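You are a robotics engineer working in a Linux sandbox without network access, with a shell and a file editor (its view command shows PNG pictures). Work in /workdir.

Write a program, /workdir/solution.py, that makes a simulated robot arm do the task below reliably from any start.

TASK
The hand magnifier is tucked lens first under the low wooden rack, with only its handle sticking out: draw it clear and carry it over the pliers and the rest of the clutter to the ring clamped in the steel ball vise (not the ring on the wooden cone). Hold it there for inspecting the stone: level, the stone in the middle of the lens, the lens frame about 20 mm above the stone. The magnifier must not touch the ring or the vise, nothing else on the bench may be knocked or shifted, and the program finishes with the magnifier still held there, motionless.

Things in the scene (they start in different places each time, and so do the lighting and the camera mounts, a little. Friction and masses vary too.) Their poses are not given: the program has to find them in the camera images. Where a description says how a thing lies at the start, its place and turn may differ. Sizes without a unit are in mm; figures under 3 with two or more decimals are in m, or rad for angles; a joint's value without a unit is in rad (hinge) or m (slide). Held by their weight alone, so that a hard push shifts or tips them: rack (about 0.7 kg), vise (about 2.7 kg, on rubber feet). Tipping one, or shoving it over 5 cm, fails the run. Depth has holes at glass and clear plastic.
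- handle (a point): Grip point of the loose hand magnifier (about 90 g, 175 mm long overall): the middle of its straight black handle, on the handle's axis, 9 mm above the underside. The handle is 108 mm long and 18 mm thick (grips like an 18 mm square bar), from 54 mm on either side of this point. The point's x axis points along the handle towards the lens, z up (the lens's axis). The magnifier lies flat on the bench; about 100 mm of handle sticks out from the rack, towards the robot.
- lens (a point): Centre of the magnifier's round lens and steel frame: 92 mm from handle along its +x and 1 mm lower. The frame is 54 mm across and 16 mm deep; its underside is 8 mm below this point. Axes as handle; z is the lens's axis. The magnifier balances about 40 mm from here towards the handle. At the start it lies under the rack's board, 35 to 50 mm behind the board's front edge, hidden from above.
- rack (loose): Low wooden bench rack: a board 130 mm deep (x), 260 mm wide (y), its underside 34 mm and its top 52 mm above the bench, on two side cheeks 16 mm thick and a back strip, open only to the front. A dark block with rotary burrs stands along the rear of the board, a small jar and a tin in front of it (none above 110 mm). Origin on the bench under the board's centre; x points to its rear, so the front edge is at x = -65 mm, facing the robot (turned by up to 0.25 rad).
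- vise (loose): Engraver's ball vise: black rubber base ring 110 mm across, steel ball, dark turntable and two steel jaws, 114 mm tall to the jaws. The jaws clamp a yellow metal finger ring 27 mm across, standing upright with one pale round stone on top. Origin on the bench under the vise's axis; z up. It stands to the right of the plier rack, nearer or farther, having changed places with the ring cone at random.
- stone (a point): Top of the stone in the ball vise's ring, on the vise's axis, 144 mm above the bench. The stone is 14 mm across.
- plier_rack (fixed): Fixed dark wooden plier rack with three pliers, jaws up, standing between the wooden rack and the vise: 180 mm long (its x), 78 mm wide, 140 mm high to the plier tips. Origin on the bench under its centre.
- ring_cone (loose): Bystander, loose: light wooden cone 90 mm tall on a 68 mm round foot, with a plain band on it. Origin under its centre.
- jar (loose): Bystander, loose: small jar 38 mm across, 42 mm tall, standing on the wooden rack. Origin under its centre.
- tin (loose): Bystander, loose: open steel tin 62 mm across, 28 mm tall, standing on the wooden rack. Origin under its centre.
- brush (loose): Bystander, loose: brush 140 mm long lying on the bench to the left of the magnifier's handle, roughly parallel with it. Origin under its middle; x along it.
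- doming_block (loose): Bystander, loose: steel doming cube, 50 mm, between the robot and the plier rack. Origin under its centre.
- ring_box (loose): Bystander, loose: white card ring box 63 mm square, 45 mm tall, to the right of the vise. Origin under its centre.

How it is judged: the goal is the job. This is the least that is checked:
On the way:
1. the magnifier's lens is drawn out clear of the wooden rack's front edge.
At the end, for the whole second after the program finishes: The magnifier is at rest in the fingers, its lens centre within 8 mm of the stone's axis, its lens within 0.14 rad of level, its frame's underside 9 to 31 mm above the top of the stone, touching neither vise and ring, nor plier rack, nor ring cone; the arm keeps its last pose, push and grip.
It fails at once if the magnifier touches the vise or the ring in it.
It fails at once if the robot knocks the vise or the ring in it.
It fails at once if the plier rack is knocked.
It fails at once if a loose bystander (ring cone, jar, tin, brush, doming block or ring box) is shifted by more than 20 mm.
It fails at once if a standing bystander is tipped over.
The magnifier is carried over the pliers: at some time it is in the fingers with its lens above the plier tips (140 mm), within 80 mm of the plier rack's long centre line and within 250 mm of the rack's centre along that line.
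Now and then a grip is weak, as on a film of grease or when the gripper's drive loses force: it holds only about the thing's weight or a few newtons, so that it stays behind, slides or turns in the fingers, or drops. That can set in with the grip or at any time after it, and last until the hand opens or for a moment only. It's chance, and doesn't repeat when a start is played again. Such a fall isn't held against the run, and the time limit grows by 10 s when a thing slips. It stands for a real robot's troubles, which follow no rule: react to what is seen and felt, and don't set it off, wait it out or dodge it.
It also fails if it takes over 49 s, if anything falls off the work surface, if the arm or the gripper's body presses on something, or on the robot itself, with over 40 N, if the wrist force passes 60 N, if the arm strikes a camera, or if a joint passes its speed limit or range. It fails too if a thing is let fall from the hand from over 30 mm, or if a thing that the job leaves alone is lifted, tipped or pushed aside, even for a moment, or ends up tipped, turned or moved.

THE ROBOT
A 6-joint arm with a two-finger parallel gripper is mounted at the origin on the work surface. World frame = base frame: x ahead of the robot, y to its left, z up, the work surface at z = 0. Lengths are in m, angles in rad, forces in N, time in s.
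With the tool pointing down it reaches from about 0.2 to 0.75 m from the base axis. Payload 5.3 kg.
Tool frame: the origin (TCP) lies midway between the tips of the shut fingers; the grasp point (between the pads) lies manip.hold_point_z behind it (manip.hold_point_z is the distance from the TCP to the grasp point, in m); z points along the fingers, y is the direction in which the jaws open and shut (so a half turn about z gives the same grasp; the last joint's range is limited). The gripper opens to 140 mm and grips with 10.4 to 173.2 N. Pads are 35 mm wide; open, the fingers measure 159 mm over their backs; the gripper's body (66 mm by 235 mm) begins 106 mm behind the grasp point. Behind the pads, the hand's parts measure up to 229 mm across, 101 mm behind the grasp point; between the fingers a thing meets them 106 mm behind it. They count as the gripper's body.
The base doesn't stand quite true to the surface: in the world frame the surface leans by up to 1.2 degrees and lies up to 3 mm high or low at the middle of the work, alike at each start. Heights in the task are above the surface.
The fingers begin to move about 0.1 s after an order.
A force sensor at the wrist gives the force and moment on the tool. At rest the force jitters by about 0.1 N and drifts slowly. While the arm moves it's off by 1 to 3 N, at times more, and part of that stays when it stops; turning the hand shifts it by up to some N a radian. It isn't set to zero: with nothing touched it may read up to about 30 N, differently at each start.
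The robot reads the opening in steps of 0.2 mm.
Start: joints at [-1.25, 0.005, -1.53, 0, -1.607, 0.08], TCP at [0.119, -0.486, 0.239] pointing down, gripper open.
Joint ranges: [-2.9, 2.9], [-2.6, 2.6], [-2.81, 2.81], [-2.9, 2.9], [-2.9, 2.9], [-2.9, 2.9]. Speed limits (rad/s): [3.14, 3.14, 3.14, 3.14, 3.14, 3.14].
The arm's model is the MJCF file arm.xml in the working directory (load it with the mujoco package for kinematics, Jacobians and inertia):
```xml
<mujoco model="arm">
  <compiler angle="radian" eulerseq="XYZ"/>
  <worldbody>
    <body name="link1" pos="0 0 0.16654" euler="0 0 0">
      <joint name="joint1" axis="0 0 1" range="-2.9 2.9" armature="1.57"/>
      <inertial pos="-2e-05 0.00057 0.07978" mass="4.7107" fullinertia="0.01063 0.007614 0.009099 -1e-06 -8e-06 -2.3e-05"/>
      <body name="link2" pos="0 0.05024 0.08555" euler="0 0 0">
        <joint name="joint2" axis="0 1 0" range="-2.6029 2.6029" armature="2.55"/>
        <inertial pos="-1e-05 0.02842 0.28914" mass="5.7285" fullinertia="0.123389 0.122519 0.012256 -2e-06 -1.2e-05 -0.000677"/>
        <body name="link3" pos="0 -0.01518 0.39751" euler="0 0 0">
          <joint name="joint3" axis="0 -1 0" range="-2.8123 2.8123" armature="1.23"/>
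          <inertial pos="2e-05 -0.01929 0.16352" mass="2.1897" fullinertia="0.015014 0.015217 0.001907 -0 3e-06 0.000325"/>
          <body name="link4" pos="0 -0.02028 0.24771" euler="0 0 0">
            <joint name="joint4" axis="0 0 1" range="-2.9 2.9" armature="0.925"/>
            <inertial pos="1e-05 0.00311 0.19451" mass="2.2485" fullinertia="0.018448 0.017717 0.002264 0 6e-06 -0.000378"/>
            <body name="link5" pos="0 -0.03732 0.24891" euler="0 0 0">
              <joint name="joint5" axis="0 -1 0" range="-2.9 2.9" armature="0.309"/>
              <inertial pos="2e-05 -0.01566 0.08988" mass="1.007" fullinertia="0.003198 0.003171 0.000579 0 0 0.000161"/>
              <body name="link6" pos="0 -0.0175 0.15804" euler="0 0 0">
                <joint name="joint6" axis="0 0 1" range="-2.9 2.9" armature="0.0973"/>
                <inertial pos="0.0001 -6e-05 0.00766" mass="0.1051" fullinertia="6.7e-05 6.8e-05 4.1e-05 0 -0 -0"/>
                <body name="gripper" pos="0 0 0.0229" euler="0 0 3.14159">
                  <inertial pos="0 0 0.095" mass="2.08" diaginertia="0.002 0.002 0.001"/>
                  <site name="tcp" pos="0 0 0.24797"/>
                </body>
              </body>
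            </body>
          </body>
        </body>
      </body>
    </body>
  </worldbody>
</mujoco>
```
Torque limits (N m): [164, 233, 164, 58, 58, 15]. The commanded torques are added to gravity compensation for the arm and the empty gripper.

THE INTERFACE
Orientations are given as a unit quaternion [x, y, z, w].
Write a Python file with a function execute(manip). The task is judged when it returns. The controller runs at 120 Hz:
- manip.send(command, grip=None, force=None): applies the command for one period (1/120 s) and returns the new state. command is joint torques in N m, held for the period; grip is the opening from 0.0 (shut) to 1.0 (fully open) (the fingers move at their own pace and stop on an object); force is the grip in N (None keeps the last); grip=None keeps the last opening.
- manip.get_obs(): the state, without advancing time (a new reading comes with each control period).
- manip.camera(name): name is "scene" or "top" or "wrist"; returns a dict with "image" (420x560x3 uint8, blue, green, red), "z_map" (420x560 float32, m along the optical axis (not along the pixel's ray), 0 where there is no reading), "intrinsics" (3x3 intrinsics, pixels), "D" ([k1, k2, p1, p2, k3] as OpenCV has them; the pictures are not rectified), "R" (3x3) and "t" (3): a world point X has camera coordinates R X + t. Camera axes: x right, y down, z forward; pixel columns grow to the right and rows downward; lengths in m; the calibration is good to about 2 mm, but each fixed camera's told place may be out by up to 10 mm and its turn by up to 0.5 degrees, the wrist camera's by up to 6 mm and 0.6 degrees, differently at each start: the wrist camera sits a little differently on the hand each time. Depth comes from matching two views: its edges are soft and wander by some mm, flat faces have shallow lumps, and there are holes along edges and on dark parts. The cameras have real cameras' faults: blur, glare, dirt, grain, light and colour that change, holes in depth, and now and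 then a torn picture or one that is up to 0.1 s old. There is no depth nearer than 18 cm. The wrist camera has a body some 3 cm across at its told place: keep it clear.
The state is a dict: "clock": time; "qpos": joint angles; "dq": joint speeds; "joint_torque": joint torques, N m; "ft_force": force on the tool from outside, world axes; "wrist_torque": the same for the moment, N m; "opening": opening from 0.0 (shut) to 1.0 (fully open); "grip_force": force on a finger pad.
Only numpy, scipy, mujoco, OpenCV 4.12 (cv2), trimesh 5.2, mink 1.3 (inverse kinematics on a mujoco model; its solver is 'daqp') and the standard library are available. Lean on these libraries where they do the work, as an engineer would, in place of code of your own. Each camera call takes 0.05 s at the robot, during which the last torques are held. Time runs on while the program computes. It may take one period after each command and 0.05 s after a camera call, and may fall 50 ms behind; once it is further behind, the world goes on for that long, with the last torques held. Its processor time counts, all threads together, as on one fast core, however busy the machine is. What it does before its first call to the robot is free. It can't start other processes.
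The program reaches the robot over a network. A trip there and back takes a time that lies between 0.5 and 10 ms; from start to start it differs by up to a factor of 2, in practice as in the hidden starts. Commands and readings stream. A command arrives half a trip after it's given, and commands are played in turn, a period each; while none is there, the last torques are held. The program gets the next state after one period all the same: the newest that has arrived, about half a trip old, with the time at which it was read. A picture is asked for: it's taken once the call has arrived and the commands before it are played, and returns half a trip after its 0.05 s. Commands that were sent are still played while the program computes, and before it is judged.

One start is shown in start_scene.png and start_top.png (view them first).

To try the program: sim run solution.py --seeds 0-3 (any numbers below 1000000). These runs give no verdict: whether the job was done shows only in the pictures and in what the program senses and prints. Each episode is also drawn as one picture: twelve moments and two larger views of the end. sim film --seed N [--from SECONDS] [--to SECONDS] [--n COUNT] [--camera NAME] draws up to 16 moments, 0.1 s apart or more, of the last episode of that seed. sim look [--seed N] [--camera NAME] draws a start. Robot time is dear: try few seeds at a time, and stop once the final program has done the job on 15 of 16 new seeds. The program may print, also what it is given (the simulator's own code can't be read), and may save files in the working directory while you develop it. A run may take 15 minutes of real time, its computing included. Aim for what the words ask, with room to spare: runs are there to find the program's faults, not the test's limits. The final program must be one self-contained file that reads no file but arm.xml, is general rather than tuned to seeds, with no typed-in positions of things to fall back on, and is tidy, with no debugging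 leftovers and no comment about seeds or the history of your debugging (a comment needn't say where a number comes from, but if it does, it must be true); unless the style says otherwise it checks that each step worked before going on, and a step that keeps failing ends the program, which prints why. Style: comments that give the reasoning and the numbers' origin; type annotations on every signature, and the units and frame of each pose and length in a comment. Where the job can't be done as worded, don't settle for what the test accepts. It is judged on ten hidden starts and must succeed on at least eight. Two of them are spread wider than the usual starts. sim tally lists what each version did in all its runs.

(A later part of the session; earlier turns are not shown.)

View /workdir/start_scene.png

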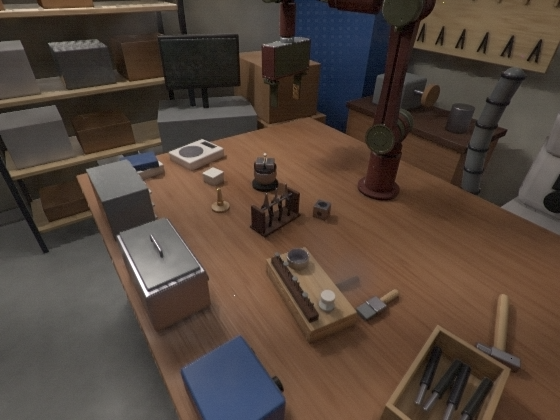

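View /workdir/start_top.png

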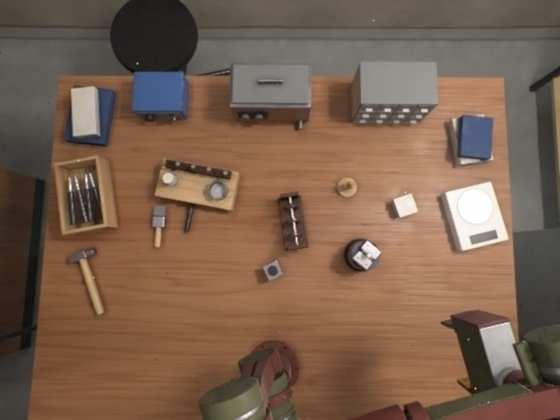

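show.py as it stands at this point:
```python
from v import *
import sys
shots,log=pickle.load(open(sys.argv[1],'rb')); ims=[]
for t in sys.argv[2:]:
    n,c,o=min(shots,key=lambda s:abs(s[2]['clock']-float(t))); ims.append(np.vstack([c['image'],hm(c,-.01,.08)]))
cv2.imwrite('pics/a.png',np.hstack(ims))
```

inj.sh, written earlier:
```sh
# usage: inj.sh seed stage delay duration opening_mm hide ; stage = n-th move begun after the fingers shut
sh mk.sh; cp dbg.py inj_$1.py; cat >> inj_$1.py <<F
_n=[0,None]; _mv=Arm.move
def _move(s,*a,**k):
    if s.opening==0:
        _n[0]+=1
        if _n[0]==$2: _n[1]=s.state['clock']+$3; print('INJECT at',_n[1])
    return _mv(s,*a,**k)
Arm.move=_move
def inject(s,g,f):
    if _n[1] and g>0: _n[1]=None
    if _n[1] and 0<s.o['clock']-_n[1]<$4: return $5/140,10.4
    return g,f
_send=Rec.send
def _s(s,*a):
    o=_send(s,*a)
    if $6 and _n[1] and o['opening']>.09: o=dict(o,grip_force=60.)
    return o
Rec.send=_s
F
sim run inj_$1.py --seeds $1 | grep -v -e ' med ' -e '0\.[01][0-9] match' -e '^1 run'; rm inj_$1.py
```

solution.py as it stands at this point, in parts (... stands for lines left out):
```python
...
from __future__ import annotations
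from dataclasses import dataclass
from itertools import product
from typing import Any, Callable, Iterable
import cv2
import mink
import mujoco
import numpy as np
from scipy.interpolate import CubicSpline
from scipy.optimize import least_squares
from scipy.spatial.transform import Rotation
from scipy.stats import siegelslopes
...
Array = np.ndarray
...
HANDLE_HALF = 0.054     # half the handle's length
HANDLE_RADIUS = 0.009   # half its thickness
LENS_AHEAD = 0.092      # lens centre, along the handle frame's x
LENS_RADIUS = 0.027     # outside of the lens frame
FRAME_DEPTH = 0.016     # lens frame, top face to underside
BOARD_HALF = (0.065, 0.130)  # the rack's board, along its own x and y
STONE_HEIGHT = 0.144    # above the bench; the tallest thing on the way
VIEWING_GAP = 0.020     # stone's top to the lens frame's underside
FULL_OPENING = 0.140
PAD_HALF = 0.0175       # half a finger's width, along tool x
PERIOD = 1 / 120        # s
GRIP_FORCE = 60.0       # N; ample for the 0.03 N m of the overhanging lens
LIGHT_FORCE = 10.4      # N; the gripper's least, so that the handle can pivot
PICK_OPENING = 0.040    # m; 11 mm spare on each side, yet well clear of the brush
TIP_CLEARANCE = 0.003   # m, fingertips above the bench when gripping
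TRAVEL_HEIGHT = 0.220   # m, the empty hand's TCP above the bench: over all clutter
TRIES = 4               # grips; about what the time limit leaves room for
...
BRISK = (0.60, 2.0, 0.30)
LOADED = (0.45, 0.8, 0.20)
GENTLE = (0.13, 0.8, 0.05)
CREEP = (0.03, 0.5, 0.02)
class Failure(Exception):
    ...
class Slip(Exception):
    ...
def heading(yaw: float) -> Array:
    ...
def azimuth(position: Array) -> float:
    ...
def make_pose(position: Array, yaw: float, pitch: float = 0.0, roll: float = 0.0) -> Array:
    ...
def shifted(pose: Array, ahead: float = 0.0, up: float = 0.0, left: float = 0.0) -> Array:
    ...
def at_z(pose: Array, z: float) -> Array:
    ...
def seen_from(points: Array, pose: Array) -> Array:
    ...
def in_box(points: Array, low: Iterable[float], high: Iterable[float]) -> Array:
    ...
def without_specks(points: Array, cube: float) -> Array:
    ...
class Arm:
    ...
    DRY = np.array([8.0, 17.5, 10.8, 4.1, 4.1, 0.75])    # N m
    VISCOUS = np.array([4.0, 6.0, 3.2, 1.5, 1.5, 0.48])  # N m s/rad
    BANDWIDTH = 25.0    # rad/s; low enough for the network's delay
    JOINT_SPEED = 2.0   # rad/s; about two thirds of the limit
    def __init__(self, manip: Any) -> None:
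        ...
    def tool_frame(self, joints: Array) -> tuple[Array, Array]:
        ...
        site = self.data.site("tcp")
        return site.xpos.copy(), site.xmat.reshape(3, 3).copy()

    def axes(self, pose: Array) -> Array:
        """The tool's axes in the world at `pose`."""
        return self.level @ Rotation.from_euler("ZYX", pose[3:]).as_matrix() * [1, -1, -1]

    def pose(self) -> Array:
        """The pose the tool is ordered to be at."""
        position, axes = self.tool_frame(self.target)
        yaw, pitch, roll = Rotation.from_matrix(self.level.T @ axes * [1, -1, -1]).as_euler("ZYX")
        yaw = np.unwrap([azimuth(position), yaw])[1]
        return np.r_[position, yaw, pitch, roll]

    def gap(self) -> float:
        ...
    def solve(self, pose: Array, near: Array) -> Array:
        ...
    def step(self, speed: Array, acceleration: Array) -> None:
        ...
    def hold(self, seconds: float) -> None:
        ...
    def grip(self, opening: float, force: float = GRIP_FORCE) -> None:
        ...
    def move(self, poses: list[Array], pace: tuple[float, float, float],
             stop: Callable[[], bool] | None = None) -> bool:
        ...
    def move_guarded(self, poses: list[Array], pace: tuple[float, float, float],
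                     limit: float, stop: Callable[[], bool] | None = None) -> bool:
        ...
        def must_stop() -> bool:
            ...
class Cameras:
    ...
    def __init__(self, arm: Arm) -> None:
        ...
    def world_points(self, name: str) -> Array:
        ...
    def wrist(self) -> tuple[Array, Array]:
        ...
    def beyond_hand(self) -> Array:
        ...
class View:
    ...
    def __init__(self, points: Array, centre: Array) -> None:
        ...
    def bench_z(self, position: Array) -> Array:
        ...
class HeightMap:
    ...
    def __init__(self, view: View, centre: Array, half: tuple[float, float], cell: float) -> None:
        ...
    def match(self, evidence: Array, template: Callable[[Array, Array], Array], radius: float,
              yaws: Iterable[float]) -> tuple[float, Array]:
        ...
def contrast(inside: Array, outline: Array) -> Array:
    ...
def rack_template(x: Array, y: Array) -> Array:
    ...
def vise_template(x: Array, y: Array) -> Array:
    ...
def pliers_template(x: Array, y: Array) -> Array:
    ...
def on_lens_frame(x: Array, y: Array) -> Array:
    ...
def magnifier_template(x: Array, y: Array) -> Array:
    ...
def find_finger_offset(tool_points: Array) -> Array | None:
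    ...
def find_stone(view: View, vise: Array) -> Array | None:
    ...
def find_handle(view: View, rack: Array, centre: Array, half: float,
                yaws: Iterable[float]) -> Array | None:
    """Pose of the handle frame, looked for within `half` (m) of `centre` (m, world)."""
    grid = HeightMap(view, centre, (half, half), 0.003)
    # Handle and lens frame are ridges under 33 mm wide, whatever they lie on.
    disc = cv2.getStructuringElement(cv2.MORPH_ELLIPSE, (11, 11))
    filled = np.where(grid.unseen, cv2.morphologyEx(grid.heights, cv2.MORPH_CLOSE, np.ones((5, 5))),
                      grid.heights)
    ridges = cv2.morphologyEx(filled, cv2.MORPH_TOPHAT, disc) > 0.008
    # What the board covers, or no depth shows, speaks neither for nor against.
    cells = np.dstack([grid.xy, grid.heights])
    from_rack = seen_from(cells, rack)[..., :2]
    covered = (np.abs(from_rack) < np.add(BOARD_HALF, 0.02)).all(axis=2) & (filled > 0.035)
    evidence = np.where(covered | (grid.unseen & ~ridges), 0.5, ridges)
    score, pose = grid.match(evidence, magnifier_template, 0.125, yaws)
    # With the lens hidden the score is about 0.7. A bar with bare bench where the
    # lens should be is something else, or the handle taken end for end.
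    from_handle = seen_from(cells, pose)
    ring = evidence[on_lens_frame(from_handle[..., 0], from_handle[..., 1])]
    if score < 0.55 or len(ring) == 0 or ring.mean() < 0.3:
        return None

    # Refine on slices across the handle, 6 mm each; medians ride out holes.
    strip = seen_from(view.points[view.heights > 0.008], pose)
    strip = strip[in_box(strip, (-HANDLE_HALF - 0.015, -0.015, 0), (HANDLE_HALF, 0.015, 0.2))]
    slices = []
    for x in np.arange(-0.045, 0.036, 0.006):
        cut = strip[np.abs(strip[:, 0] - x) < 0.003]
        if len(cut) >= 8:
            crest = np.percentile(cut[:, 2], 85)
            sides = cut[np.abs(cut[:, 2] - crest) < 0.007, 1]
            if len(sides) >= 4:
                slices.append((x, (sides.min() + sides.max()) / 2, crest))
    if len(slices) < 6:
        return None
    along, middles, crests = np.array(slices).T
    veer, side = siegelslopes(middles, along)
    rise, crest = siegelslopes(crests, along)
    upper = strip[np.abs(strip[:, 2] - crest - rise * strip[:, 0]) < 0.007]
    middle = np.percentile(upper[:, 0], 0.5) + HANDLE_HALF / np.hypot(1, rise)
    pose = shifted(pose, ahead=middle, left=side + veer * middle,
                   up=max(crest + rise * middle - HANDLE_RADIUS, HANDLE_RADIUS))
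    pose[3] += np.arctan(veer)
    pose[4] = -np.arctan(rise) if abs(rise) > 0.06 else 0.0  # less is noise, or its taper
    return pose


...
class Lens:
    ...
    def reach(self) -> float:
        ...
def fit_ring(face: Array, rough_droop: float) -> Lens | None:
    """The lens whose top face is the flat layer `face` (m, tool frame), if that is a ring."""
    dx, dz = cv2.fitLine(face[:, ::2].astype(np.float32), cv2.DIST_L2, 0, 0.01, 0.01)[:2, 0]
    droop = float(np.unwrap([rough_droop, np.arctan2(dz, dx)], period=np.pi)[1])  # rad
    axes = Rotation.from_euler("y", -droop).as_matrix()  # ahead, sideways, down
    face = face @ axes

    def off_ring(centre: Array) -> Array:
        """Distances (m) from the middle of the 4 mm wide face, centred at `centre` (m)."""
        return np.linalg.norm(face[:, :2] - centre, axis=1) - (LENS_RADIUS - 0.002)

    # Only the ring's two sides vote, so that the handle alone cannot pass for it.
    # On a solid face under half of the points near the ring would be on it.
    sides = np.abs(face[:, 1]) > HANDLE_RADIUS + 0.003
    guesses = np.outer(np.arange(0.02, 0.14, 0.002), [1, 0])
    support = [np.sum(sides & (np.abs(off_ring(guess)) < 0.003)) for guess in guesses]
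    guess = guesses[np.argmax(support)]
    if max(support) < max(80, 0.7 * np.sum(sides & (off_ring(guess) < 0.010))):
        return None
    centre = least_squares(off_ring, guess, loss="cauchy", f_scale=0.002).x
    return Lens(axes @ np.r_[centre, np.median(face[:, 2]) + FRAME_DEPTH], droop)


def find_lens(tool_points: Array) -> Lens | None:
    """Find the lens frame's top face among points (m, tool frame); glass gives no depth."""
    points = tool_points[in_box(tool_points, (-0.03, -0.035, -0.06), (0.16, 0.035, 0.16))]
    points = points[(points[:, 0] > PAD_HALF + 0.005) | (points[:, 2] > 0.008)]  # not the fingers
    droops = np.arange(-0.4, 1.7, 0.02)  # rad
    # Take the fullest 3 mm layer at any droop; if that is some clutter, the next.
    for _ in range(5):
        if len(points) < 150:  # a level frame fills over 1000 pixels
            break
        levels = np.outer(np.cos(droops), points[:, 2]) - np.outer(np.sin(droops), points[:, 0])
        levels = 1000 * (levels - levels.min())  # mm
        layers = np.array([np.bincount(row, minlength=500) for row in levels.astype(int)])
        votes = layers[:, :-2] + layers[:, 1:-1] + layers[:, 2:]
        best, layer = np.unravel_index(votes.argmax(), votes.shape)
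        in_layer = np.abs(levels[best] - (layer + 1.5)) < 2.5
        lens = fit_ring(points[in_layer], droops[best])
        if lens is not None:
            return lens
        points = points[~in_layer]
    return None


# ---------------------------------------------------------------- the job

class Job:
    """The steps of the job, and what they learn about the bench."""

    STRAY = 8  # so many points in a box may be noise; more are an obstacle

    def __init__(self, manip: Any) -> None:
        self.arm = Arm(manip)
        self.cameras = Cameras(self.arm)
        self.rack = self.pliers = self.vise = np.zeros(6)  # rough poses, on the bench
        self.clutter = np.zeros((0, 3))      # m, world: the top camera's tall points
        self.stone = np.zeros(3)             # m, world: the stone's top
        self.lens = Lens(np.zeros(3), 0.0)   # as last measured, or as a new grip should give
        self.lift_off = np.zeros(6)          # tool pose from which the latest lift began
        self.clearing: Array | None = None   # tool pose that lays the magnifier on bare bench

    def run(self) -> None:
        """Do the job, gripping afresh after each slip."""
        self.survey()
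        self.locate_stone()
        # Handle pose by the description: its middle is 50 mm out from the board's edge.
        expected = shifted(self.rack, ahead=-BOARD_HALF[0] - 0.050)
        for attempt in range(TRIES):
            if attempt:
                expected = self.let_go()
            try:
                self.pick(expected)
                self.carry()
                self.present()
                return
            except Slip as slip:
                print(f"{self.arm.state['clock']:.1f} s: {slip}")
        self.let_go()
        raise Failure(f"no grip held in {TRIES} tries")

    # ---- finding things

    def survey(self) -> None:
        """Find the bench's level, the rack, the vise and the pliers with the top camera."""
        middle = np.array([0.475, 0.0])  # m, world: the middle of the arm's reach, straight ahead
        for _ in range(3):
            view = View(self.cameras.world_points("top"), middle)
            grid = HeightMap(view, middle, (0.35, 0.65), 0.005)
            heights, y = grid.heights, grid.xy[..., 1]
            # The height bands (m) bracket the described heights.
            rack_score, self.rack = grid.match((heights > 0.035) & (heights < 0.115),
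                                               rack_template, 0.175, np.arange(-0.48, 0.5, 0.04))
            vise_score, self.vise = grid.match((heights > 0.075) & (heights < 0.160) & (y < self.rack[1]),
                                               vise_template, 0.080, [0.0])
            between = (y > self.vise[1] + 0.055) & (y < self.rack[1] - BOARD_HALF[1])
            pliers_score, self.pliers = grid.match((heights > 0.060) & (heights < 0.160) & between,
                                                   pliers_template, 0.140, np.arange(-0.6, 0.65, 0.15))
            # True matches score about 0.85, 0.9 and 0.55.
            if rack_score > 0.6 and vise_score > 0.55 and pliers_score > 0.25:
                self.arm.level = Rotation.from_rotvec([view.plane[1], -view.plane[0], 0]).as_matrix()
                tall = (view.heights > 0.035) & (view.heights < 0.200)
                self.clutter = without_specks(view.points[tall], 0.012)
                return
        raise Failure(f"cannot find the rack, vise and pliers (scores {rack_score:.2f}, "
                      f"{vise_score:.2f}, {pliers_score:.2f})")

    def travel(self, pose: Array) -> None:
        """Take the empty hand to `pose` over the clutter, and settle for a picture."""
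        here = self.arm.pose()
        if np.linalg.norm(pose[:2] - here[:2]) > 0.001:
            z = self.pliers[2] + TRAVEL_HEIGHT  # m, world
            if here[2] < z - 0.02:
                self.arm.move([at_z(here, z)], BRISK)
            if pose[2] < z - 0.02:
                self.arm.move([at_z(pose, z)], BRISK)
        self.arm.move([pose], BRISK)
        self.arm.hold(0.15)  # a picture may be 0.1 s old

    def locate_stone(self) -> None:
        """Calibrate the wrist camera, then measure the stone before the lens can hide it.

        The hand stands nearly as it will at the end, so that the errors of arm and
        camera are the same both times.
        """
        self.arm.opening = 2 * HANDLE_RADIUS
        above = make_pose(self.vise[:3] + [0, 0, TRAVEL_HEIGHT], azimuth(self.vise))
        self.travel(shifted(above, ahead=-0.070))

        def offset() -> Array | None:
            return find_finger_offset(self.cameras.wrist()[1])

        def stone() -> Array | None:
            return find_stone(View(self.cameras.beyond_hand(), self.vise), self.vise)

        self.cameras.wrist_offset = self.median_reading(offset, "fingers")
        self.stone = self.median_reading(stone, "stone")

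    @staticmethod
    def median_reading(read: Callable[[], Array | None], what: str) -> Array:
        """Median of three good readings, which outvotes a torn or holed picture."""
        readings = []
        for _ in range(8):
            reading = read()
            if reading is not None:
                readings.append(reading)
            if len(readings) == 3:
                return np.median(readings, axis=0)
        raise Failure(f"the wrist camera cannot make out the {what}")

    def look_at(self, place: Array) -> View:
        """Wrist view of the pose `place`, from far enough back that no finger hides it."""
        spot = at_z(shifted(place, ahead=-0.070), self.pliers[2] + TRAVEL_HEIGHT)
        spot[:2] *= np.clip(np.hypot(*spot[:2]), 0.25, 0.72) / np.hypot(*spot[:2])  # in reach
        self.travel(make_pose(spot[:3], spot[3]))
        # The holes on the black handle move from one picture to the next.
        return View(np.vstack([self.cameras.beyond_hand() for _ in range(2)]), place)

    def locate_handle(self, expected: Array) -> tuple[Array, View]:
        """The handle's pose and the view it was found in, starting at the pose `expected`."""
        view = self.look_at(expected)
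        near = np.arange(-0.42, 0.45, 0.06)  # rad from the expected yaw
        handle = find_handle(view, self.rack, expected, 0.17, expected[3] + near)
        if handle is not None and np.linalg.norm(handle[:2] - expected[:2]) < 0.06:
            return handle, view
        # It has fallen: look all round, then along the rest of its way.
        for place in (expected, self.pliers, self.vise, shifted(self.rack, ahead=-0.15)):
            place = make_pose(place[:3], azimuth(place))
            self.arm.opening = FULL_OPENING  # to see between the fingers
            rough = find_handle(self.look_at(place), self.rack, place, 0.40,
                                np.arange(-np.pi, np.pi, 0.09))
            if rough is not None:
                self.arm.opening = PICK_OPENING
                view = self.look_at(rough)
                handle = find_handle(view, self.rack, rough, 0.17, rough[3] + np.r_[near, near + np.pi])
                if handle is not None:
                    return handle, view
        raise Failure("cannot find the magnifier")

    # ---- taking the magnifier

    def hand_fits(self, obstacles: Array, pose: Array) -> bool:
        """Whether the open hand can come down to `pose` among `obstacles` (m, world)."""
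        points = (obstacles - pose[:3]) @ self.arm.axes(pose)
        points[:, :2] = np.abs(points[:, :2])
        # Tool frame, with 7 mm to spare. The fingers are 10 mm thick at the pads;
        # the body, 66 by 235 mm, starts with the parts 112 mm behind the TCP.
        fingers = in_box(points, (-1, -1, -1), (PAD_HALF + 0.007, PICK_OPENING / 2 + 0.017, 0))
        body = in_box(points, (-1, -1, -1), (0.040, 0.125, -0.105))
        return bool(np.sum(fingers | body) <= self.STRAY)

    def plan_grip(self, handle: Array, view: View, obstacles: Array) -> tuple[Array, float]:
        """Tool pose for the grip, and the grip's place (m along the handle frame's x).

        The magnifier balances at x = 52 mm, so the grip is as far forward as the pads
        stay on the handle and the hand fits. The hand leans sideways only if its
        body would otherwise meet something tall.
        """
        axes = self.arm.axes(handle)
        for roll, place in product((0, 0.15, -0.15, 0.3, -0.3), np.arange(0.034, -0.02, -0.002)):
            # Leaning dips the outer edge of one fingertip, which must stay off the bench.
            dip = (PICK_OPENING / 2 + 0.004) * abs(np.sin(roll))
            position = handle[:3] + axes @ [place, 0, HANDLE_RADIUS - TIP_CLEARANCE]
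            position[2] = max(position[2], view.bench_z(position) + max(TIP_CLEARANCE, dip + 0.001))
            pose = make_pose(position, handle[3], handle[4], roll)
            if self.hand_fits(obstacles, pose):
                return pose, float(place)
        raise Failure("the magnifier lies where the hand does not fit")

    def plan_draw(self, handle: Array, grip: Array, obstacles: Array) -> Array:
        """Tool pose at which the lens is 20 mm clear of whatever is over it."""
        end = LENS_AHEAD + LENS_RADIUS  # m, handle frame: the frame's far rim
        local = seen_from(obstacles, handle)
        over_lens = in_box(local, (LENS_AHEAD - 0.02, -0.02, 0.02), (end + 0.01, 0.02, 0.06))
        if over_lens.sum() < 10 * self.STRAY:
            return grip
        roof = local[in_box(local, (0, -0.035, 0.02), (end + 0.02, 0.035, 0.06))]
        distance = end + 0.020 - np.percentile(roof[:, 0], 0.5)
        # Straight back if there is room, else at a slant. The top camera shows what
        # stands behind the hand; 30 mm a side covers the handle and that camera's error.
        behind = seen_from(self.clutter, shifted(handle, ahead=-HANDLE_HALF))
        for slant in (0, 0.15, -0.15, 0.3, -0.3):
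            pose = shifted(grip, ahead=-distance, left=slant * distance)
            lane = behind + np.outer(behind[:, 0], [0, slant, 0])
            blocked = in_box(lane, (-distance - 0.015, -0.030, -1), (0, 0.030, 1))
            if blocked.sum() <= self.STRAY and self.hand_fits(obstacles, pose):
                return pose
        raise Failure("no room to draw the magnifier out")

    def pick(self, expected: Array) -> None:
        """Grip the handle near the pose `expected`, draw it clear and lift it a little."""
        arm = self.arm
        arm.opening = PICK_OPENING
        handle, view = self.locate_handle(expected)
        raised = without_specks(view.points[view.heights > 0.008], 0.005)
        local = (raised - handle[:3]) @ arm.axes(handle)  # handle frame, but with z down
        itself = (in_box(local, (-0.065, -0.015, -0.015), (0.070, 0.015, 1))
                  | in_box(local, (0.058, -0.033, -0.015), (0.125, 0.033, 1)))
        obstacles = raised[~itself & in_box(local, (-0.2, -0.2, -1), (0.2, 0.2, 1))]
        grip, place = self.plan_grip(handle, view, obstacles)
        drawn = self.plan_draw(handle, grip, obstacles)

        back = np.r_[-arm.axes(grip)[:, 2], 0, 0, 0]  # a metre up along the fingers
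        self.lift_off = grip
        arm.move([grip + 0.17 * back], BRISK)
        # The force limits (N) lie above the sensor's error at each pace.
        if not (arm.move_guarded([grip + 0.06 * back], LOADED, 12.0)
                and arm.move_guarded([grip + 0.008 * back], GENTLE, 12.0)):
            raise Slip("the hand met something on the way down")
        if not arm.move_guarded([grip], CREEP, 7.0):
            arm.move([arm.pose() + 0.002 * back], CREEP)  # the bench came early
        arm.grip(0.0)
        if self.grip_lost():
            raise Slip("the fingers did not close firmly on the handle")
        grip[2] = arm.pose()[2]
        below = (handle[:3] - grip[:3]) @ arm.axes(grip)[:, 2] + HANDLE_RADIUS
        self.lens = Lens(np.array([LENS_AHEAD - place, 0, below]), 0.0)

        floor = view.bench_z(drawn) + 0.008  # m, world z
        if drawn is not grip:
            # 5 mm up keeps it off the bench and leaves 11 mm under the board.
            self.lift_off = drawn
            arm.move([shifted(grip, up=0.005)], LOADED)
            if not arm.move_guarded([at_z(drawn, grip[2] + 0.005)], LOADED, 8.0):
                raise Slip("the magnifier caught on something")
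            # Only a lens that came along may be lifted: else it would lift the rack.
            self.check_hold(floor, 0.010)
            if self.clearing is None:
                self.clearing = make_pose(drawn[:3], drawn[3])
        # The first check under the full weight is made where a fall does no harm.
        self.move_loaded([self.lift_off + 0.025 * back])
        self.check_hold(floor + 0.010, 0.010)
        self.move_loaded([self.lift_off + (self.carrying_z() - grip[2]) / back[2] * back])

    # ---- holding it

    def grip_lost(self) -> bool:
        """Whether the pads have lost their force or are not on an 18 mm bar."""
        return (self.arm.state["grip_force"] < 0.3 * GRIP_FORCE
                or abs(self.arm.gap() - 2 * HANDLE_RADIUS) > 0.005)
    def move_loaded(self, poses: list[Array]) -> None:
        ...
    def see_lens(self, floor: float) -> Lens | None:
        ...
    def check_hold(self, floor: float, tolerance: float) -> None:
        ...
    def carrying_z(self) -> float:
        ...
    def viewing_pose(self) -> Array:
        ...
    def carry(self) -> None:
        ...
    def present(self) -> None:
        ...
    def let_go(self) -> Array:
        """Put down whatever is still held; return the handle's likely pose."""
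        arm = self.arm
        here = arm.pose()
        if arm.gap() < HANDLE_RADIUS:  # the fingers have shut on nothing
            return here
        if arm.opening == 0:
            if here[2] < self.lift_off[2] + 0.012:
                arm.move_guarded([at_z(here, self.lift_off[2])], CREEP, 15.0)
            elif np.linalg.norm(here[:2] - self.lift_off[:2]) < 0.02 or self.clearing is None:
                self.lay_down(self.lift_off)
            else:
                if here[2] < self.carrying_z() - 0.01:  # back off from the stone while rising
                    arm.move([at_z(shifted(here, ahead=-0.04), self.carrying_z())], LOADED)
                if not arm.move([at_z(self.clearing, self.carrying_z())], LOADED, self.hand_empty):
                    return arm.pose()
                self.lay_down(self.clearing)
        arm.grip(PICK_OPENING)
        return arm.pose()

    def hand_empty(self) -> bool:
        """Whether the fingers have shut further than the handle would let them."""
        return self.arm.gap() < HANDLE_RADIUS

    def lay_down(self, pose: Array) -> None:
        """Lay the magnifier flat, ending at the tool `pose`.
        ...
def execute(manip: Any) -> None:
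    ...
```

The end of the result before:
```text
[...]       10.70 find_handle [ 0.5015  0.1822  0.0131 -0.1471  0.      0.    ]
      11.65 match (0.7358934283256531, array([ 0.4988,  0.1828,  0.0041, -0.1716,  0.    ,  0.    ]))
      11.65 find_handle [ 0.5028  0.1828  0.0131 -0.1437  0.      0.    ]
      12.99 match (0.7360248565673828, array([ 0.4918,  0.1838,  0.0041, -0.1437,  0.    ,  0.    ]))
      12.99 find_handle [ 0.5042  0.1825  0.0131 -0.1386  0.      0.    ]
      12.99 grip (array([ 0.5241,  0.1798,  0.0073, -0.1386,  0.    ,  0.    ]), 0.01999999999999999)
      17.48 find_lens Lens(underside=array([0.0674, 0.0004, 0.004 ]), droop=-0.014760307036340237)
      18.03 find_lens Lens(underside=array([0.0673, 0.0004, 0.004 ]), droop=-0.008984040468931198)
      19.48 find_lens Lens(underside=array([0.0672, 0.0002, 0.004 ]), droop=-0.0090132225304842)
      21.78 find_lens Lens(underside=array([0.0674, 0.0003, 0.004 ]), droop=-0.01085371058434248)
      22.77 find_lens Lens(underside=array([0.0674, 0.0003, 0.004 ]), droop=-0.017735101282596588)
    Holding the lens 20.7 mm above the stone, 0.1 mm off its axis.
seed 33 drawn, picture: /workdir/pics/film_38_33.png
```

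```bash
cd /workdir; python show.py data/s_220039939.pkl 11.75 15.45 22.2; mv pics/a.png pics/b.png; python show.py data/s_220143916.pkl 13.0 18.8 22.55;  python - <<'E'
import pickle,numpy as np
s,l=pickle.load(open('/workdir/data/s_220143916.pkl','rb'))
print([(round(o['clock'],2),round(o['grip_force'],1),round(o['opening']*140,1)) for o in l[::4] if 15.6<o['clock']<17.2])
E
```

View /workdir/pics/b.png

View /workdir/pics/a.png

```text
[(15.62, 0.0, 40.0), (15.65, 0.0, 40.0), (15.68, 0.0, 40.0), (15.72, 0.0, 40.0), (15.75, 0.0, 40.0), (15.78, 0.0, 40.0), (15.82, 0.0, 40.0), (15.85, 0.0, 40.0), (15.88, 0.0, 39.7), (15.92, 0.0, 35.1), (15.95, 0.0, 27.8), (15.98, 54.3, 19.8), (16.02, 56.4, 19.4), (16.05, 56.4, 19.4), (16.08, 56.4, 19.4), (16.12, 56.4, 19.4), (16.15, 56.4, 19.4), (16.18, 71.1, 17.5), (16.22, 19.1, 17.9), (16.25, 6.1, 17.9), (16.28, 1.9, 18.9), (16.32, 3.0, 18.4), (16.35, 4.1, 17.9), (16.38, 2.7, 18.3), (16.42, 3.2, 17.9), (16.45, 3.0, 17.9), (16.48, 3.0, 17.9), (16.52, 3.1, 17.9), (16.55, 3.1, 17.9), (16.58, 3.1, 17.9), (16.62, 3.1, 17.9), (16.65, 3.1, 17.9), (16.68, 3.1, 17.9), (16.72, 3.1, 17.9), (16.75, 3.1, 17.9), (16.78, 3.1, 17.9), (16.82, 3.1, 17.9), (16.85, 3.1, 17.9), (16.88, 3.1, 17.9), (16.92, 0.0, 19.1), (16.95, 0.0, 24.4), (16.98, 0.0, 31.6), (17.02, 0.0, 35.9), (17.05, 0.0, 37.9), (17.08, 0.0, 39.0), (17.12, 0.0, 39.5), (17.15, 0.0, 39.7), (17.18, 0.0, 39.8)]
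```

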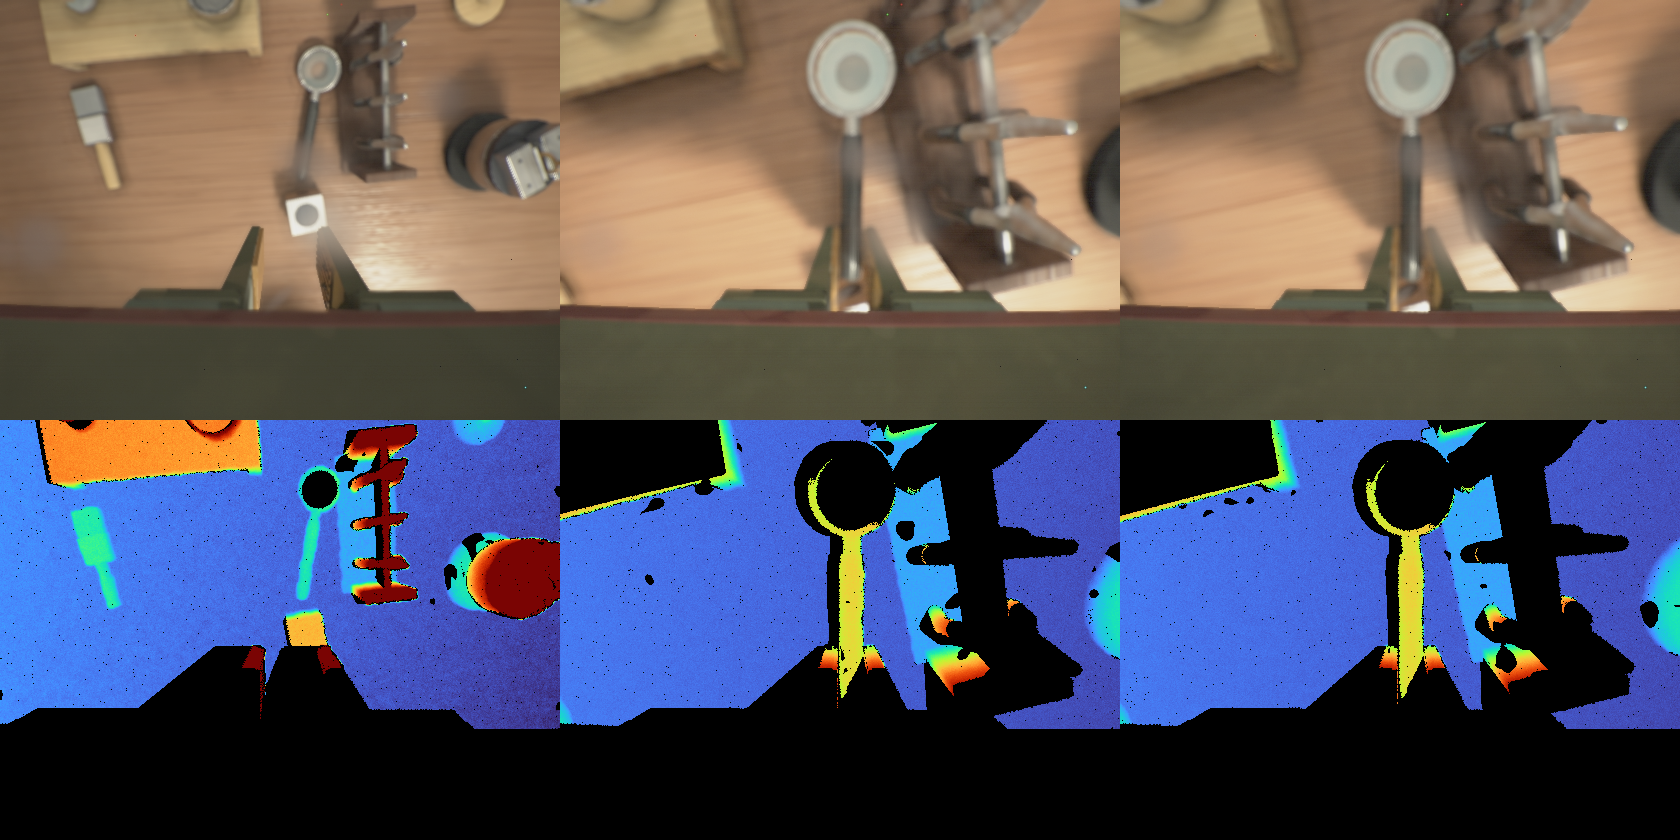

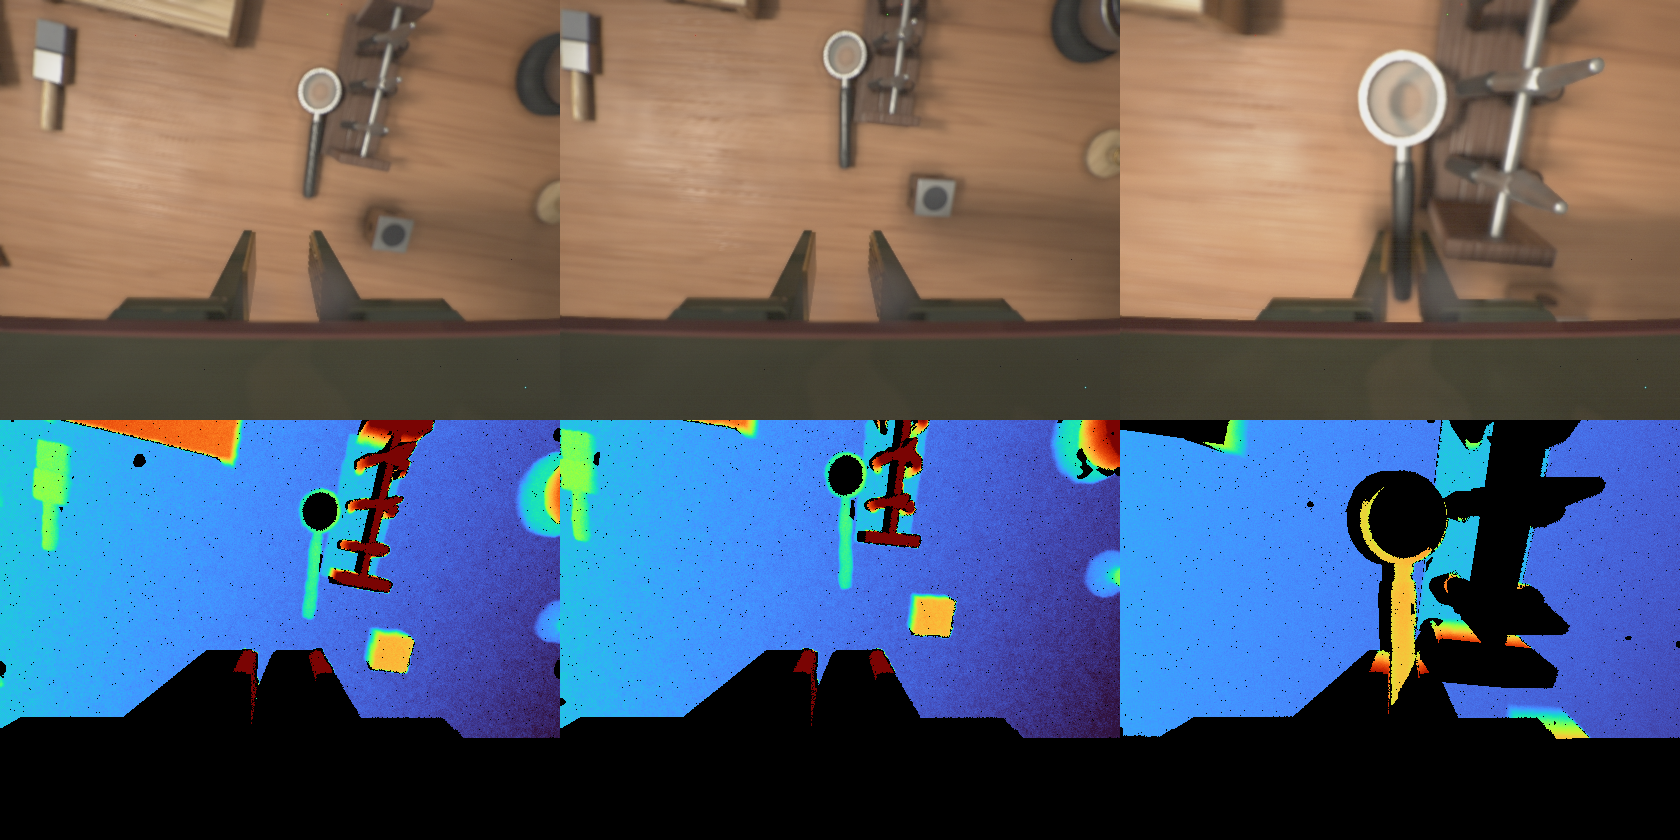

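```bash
cd /workdir; python - <<'E'
s=open('solution.py').read()
def rep(a,b):
    global s
    assert s.count(a)==1,(a,s.count(a)); s=s.replace(a,b)
rep('''                self.pick(expected)
                self.carry()
                self.present()
                return
''','''                if self.pick(expected):
                    self.carry()
                    self.present()
                    return
''')
rep("TRIES = 4 ","TRIES = 5 ")
rep("# tool pose that lays the magnifier on bare bench","# pose on bare bench where the lens once lay")
rep('''    def pick(self, expected: Array) -> None:
        """Grip the handle near the pose `expected`, draw it clear and lift it a little."""
''','''    def pick(self, expected: Array) -> bool:
        """Grip the handle near the pose `expected`, draw it clear and lift it.

        Returns False after a makeshift grip, which serves only to get the magnifier
        out of a cramped place: one that leans, or one so far back on the handle that
        the lens comes nearer to the wrist camera than its depth reaches.
        """
''')
a=s.index("        back = np.r_[-arm.axes(grip)"); b=s.index("    # ---- holding it")
s=s[:a]+'''        sound = place > 0.007 and not grip[4:].any()

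        self.take_hold(grip)
        below = (handle[:3] - grip[:3]) @ arm.axes(grip)[:, 2] + HANDLE_RADIUS  # m, tool z
        self.lens = Lens(np.array([LENS_AHEAD - place, 0, below]), 0.0)
        bench = float(view.bench_z(drawn))  # m, world z
        if drawn is not grip:
            self.draw_out(drawn)
            if not sound:
                return False
            # Only a lens that came along may be lifted: else it would lift the rack.
            self.check_hold(bench + 0.008, 0.010)
        if self.clearing is None:
            self.clearing = at_z(shifted(make_pose(drawn[:3], drawn[3]), LENS_AHEAD - place), bench)
        if sound:
            # The first check under the full weight is made where a fall does no harm.
            self.move_loaded([arm.backed_off(drawn, 0.025)])
            self.check_hold(bench + 0.018, 0.010)
        self.move_loaded([at_z(arm.backed_off(drawn, self.carrying_z() - bench), self.carrying_z())])
        return sound

    def take_hold(self, grip: Array) -> None:
        """Come down to the tool pose `grip`, ever more slowly, and close the fingers."""
        arm = self.arm
        self.lift_off = grip
        arm.move([arm.backed_off(grip, 0.170)], BRISK)  # still above all clutter
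        # The force limits (N) lie above the sensor's error at each pace.
        if not (arm.move_guarded([arm.backed_off(grip, 0.060)], LOADED, 12.0)
                and arm.move_guarded([arm.backed_off(grip, 0.008)], GENTLE, 12.0)):
            raise Slip("the hand met something on the way down")
        if not arm.move_guarded([grip], CREEP, 7.0):
            arm.move([arm.backed_off(arm.pose(), 0.002)], CREEP)  # the bench came early
        arm.grip(0.0)
        if self.grip_lost():
            raise Slip("the fingers did not close firmly on the handle")

    def draw_out(self, drawn: Array) -> None:
        """Pull back to the tool pose `drawn`, 5 mm up: off the bench, 11 mm under the board."""
        self.lift_off = drawn
        raised = shifted(self.arm.pose(), up=0.005)
        self.move_loaded([raised])
        if not self.arm.move_guarded([at_z(drawn, raised[2])], LOADED, 8.0, self.grip_lost):
            raise Slip("the magnifier caught on something, or the grip gave way")

'''+s[b:]
rep("obstacles)\n\n        sound =","obstacles)\n        sound =")
rep('''    def pose(self) -> Array:''','''    def backed_off(self, pose: Array, distance: float) -> Array:
        """`pose` withdrawn along the fingers by `distance` (m)."""
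        return pose - np.r_[distance * self.axes(pose)[:, 2], 0, 0, 0]

    def pose(self) -> Array:''')
a=s.index("        if arm.gap() < HANDLE_RADIUS:  # the fingers have shut"); b=s.index("    def hand_empty")
s=s[:a]+'''        if arm.opening == 0 and not self.hand_empty():
            low = here[2] < self.carrying_z() - 0.01
            rising = low and np.linalg.norm(here[:2] - self.lift_off[:2]) < 0.02
            if here[2] < self.lift_off[2] + 0.012 or self.clearing is None:
                arm.move_guarded([at_z(here, self.lift_off[2])], CREEP, 15.0)
            elif rising:
                self.lay_down(self.lift_off)
            else:
                if low:  # on the way down to the stone: back off from it while rising
                    arm.move([at_z(shifted(here, ahead=-0.04), self.carrying_z())], LOADED)
                ahead, _, below = self.lens.underside
                rest = shifted(self.clearing, ahead=-ahead, up=max(below, TIP_CLEARANCE))
                if arm.move([at_z(rest, self.carrying_z())], LOADED, self.hand_empty):
                    self.lay_down(rest)
        arm.grip(PICK_OPENING)
        return arm.pose()

'''+s[b:]
rep('''f_scale=0.002).x
''','''f_scale=0.002).x
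    if abs(centre[1]) > 0.005:  # a held lens lies midway between the pads
        return None
''')
rep('''    upper = strip[np.abs(strip[:, 2] - crest - rise * strip[:, 0]) < 0.007]
    middle = np.percentile(upper[:, 0], 0.5) + HANDLE_HALF / np.hypot(1, rise)
''','''    middle = 0.0  # m ahead of the match
    if ring.mean() < 0.65:  # with the lens hidden, only the handle's end tells how far along
        upper = strip[np.abs(strip[:, 2] - crest - rise * strip[:, 0]) < 0.007]
        middle = np.percentile(upper[:, 0], 0.5) + HANDLE_HALF / np.hypot(1, rise)
''')
rep('''            if here[2] < z - 0.02:
                self.arm.move([at_z(here, z)], BRISK)
            if pose[2] < z - 0.02:
                self.arm.move([at_z(pose, z)], BRISK)
''','''XX''')
rep('''        if np.linalg.norm(pose[:2] - here[:2]) > 0.001:
            z = self.pliers[2] + TRAVEL_HEIGHT  # m, world
XX''','''        if here[2] < pose[2] - 0.02:  # first out the way it came in
            self.arm.move([self.arm.backed_off(here, pose[2] - here[2])], BRISK)
''')
rep('"""Take the empty hand to `pose` over the clutter,','"""Take the empty hand to `pose`, which is above the clutter,')
rep("at_z(shifted(place, ahead=-0.070), self.pliers[2] + TRAVEL_HEIGHT)","at_z(shifted(place, ahead=-0.070), self.stone[2] - STONE_HEIGHT + TRAVEL_HEIGHT)")
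open('solution.py','w').write(s)
E
for a in "31 5 0.6 0.1 22 0" "32 5 1.0 0.1 22 0" "30 5 0.75 0.1 22 0" "34 5 1.15 0.1 22 0"; do sh inj.sh $a | grep -v -e ' [89]\.[0-9]* find_lens L' -e match; done
```

```text
seed 31: ran (32.02 s, 0.7 s of it while the program computed)
  peaks (forces smoothed over 0.04 s; joint_speed as a share of its limit): {'wrist_N': 5.36, 'joint_speed': 0.46}
  printed:
    data/s_220506287.pkl
      3.60 find_handle [ 0.5171  0.1623  0.014  -0.1015  0.      0.    ]
      3.60 grip (array([ 0.5351,  0.1606,  0.0082, -0.1015,  0.    ,  0.    ]), 0.017999999999999988)
      10.12 find_lens Lens(underside=array([ 0.0716, -0.    ,  0.0051]), droop=0.003747371258214116)
    INJECT at 10.725
    10.9 s: the grip gave way
      12.60 find_handle [ 0.4324 -0.0078  0.0132 -0.1918  0.      0.    ]
      12.60 grip (array([ 0.4129, -0.0039,  0.007 , -0.1918,  0.    ,  0.    ]), -0.020000000000000046)
      18.53 find_lens Lens(underside=array([ 0.1114, -0.0034, -0.0021]), droop=-0.09601890295743942)
      22.34 find_handle [ 0.4185  0.1684  0.0132 -0.1041  0.      0.    ]
      22.34 grip (array([ 0.4524,  0.165 ,  0.0076, -0.1041,  0.    ,  0.    ]), 0.034)
      26.21 find_lens Lens(underside=array([0.0602, 0.0002, 0.005 ]), droop=-0.005526222754269838)
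      27.64 find_lens Lens(underside=array([0.0603, 0.0001, 0.0051]), droop=-0.008776498958468437)
      29.53 find_lens Lens(underside=array([0.0604, 0.    , 0.005 ]), droop=-0.011805247515439987)
      30.51 find_lens Lens(underside=array([0.0604, 0.0001, 0.005 ]), droop=-0.007796564605087042)
    Holding the lens 20.6 mm above the stone, 0.3 mm off its axis.
seed 31 drawn, picture: /workdir/pics/film_39_31.png
seed 32: ran (34.27 s, 0.63 s of it while the program computed)
  peaks (forces smoothed over 0.04 s; joint_speed as a share of its limit): {'wrist_N': 6.08, 'joint_speed': 0.4}
  printed:
    data/s_220617227.pkl
      4.42 find_handle [ 0.5063  0.3772  0.0167 -0.0581  0.      0.    ]
      4.42 grip (array([ 0.5243,  0.3763,  0.0108, -0.0581,  0.    ,  0.    ]), 0.017999999999999988)
      10.93 find_lens Lens(underside=array([0.0714, 0.0002, 0.0039]), droop=-0.001683696173131466)
    INJECT at 11.925
    12.2 s: the grip gave way
      13.80 find_handle [0.4056 0.1121 0.0109 0.215  0.     0.    ]
      13.80 grip (array([0.39  , 0.1088, 0.0047, 0.215 , 0.    , 0.    ]), -0.016000000000000042)
      19.94 find_lens Lens(underside=array([0.1055, 0.0013, 0.0043]), droop=0.026423033326864243)
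      23.82 find_handle [ 0.4125  0.3821  0.0161 -0.0758  0.      0.    ]
      23.82 grip (array([ 0.4464,  0.3797,  0.0102, -0.0758,  0.    ,  0.    ]), 0.034)
      27.71 find_lens Lens(underside=array([0.0579, 0.0001, 0.0039]), droop=-0.01994325965642929)
      29.12 find_lens Lens(underside=array([0.0579, 0.    , 0.0039]), droop=-0.01952010579407215)
      31.77 find_lens Lens(underside=array([0.0577, 0.    , 0.0038]), droop=-0.009624283760786057)
      32.73 find_lens Lens(underside=array([0.0579, 0.0001, 0.0039]), droop=-0.018322506919503212)
    Holding the lens 20.5 mm above the stone, 0.3 mm off its axis.
seed 32 drawn, picture: /workdir/pics/film_40_32.png
seed 30: ran (25.81 s, 0.87 s of it while the program computed)
  peaks (forces smoothed over 0.04 s; joint_speed as a share of its limit): {'wrist_N': 5.58, 'joint_speed': 0.62}
  printed:
    data/s_220717347.pkl
      3.50 find_handle [ 0.492   0.1985  0.0131 -0.0544  0.      0.    ]
      3.50 grip (array([ 0.506 ,  0.1979,  0.0073, -0.0544,  0.    ,  0.    ]), 0.013999999999999985)
      10.01 find_lens Lens(underside=array([ 0.0732, -0.0001,  0.0041]), droop=-0.006915534380823374)
    INJECT at 10.7583
    11.0 s: the grip gave way
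      12.64 find_handle None
      13.27 find_handle [ 0.4084  0.0665  0.0099 -0.8604  0.      0.    ]
      15.07 find_handle [ 0.409   0.0642  0.0097 -0.8678  0.      0.    ]
      15.07 grip (array([ 0.431 ,  0.0383,  0.0036, -0.8678,  0.    ,  0.    ]), 0.034)
      18.94 find_lens Lens(underside=array([0.0557, 0.0001, 0.0042]), droop=-0.021823925897479057)
      20.36 find_lens Lens(underside=array([0.0558, 0.    , 0.0042]), droop=-0.024755369871854782)
      23.39 find_lens Lens(underside=array([ 0.0558, -0.    ,  0.0041]), droop=-0.021853115409612656)
      24.33 find_lens Lens(underside=array([0.0557, 0.    , 0.0041]), droop=-0.023225845769047737)
    Holding the lens 20.6 mm above the stone, 0.0 mm off its axis.
seed 30 drawn, picture: /workdir/pics/film_41_30.png
seed 34: ran (18.72 s, 1.23 s of it while the program computed)
  peaks (forces smoothed over 0.04 s; joint_speed as a share of its limit): {'wrist_N': 5.41, 'joint_speed': 0.57}
  printed:
    data/s_220803252.pkl
      3.83 find_handle [0.5325 0.2158 0.0143 0.172  0.     0.    ]
      3.83 grip (array([0.5523, 0.2193, 0.0086, 0.172 , 0.    , 0.    ]), 0.01999999999999999)
      10.32 find_lens Lens(underside=array([ 0.069 , -0.0002,  0.004 ]), droop=-0.003923485055565834)
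    INJECT at 11.475
    11.7 s: the grip gave way
      13.34 find_handle None
      13.93 find_handle [ 0.5358 -0.3243  0.0062  1.6071  0.      0.    ]
      17.14 find_handle [ 0.5364 -0.3233  0.0047  1.5646  0.      0.    ]
    Stopped: the magnifier lies where the hand does not fit
seed 34 drawn, picture: /workdir/pics/film_42_34.png
```

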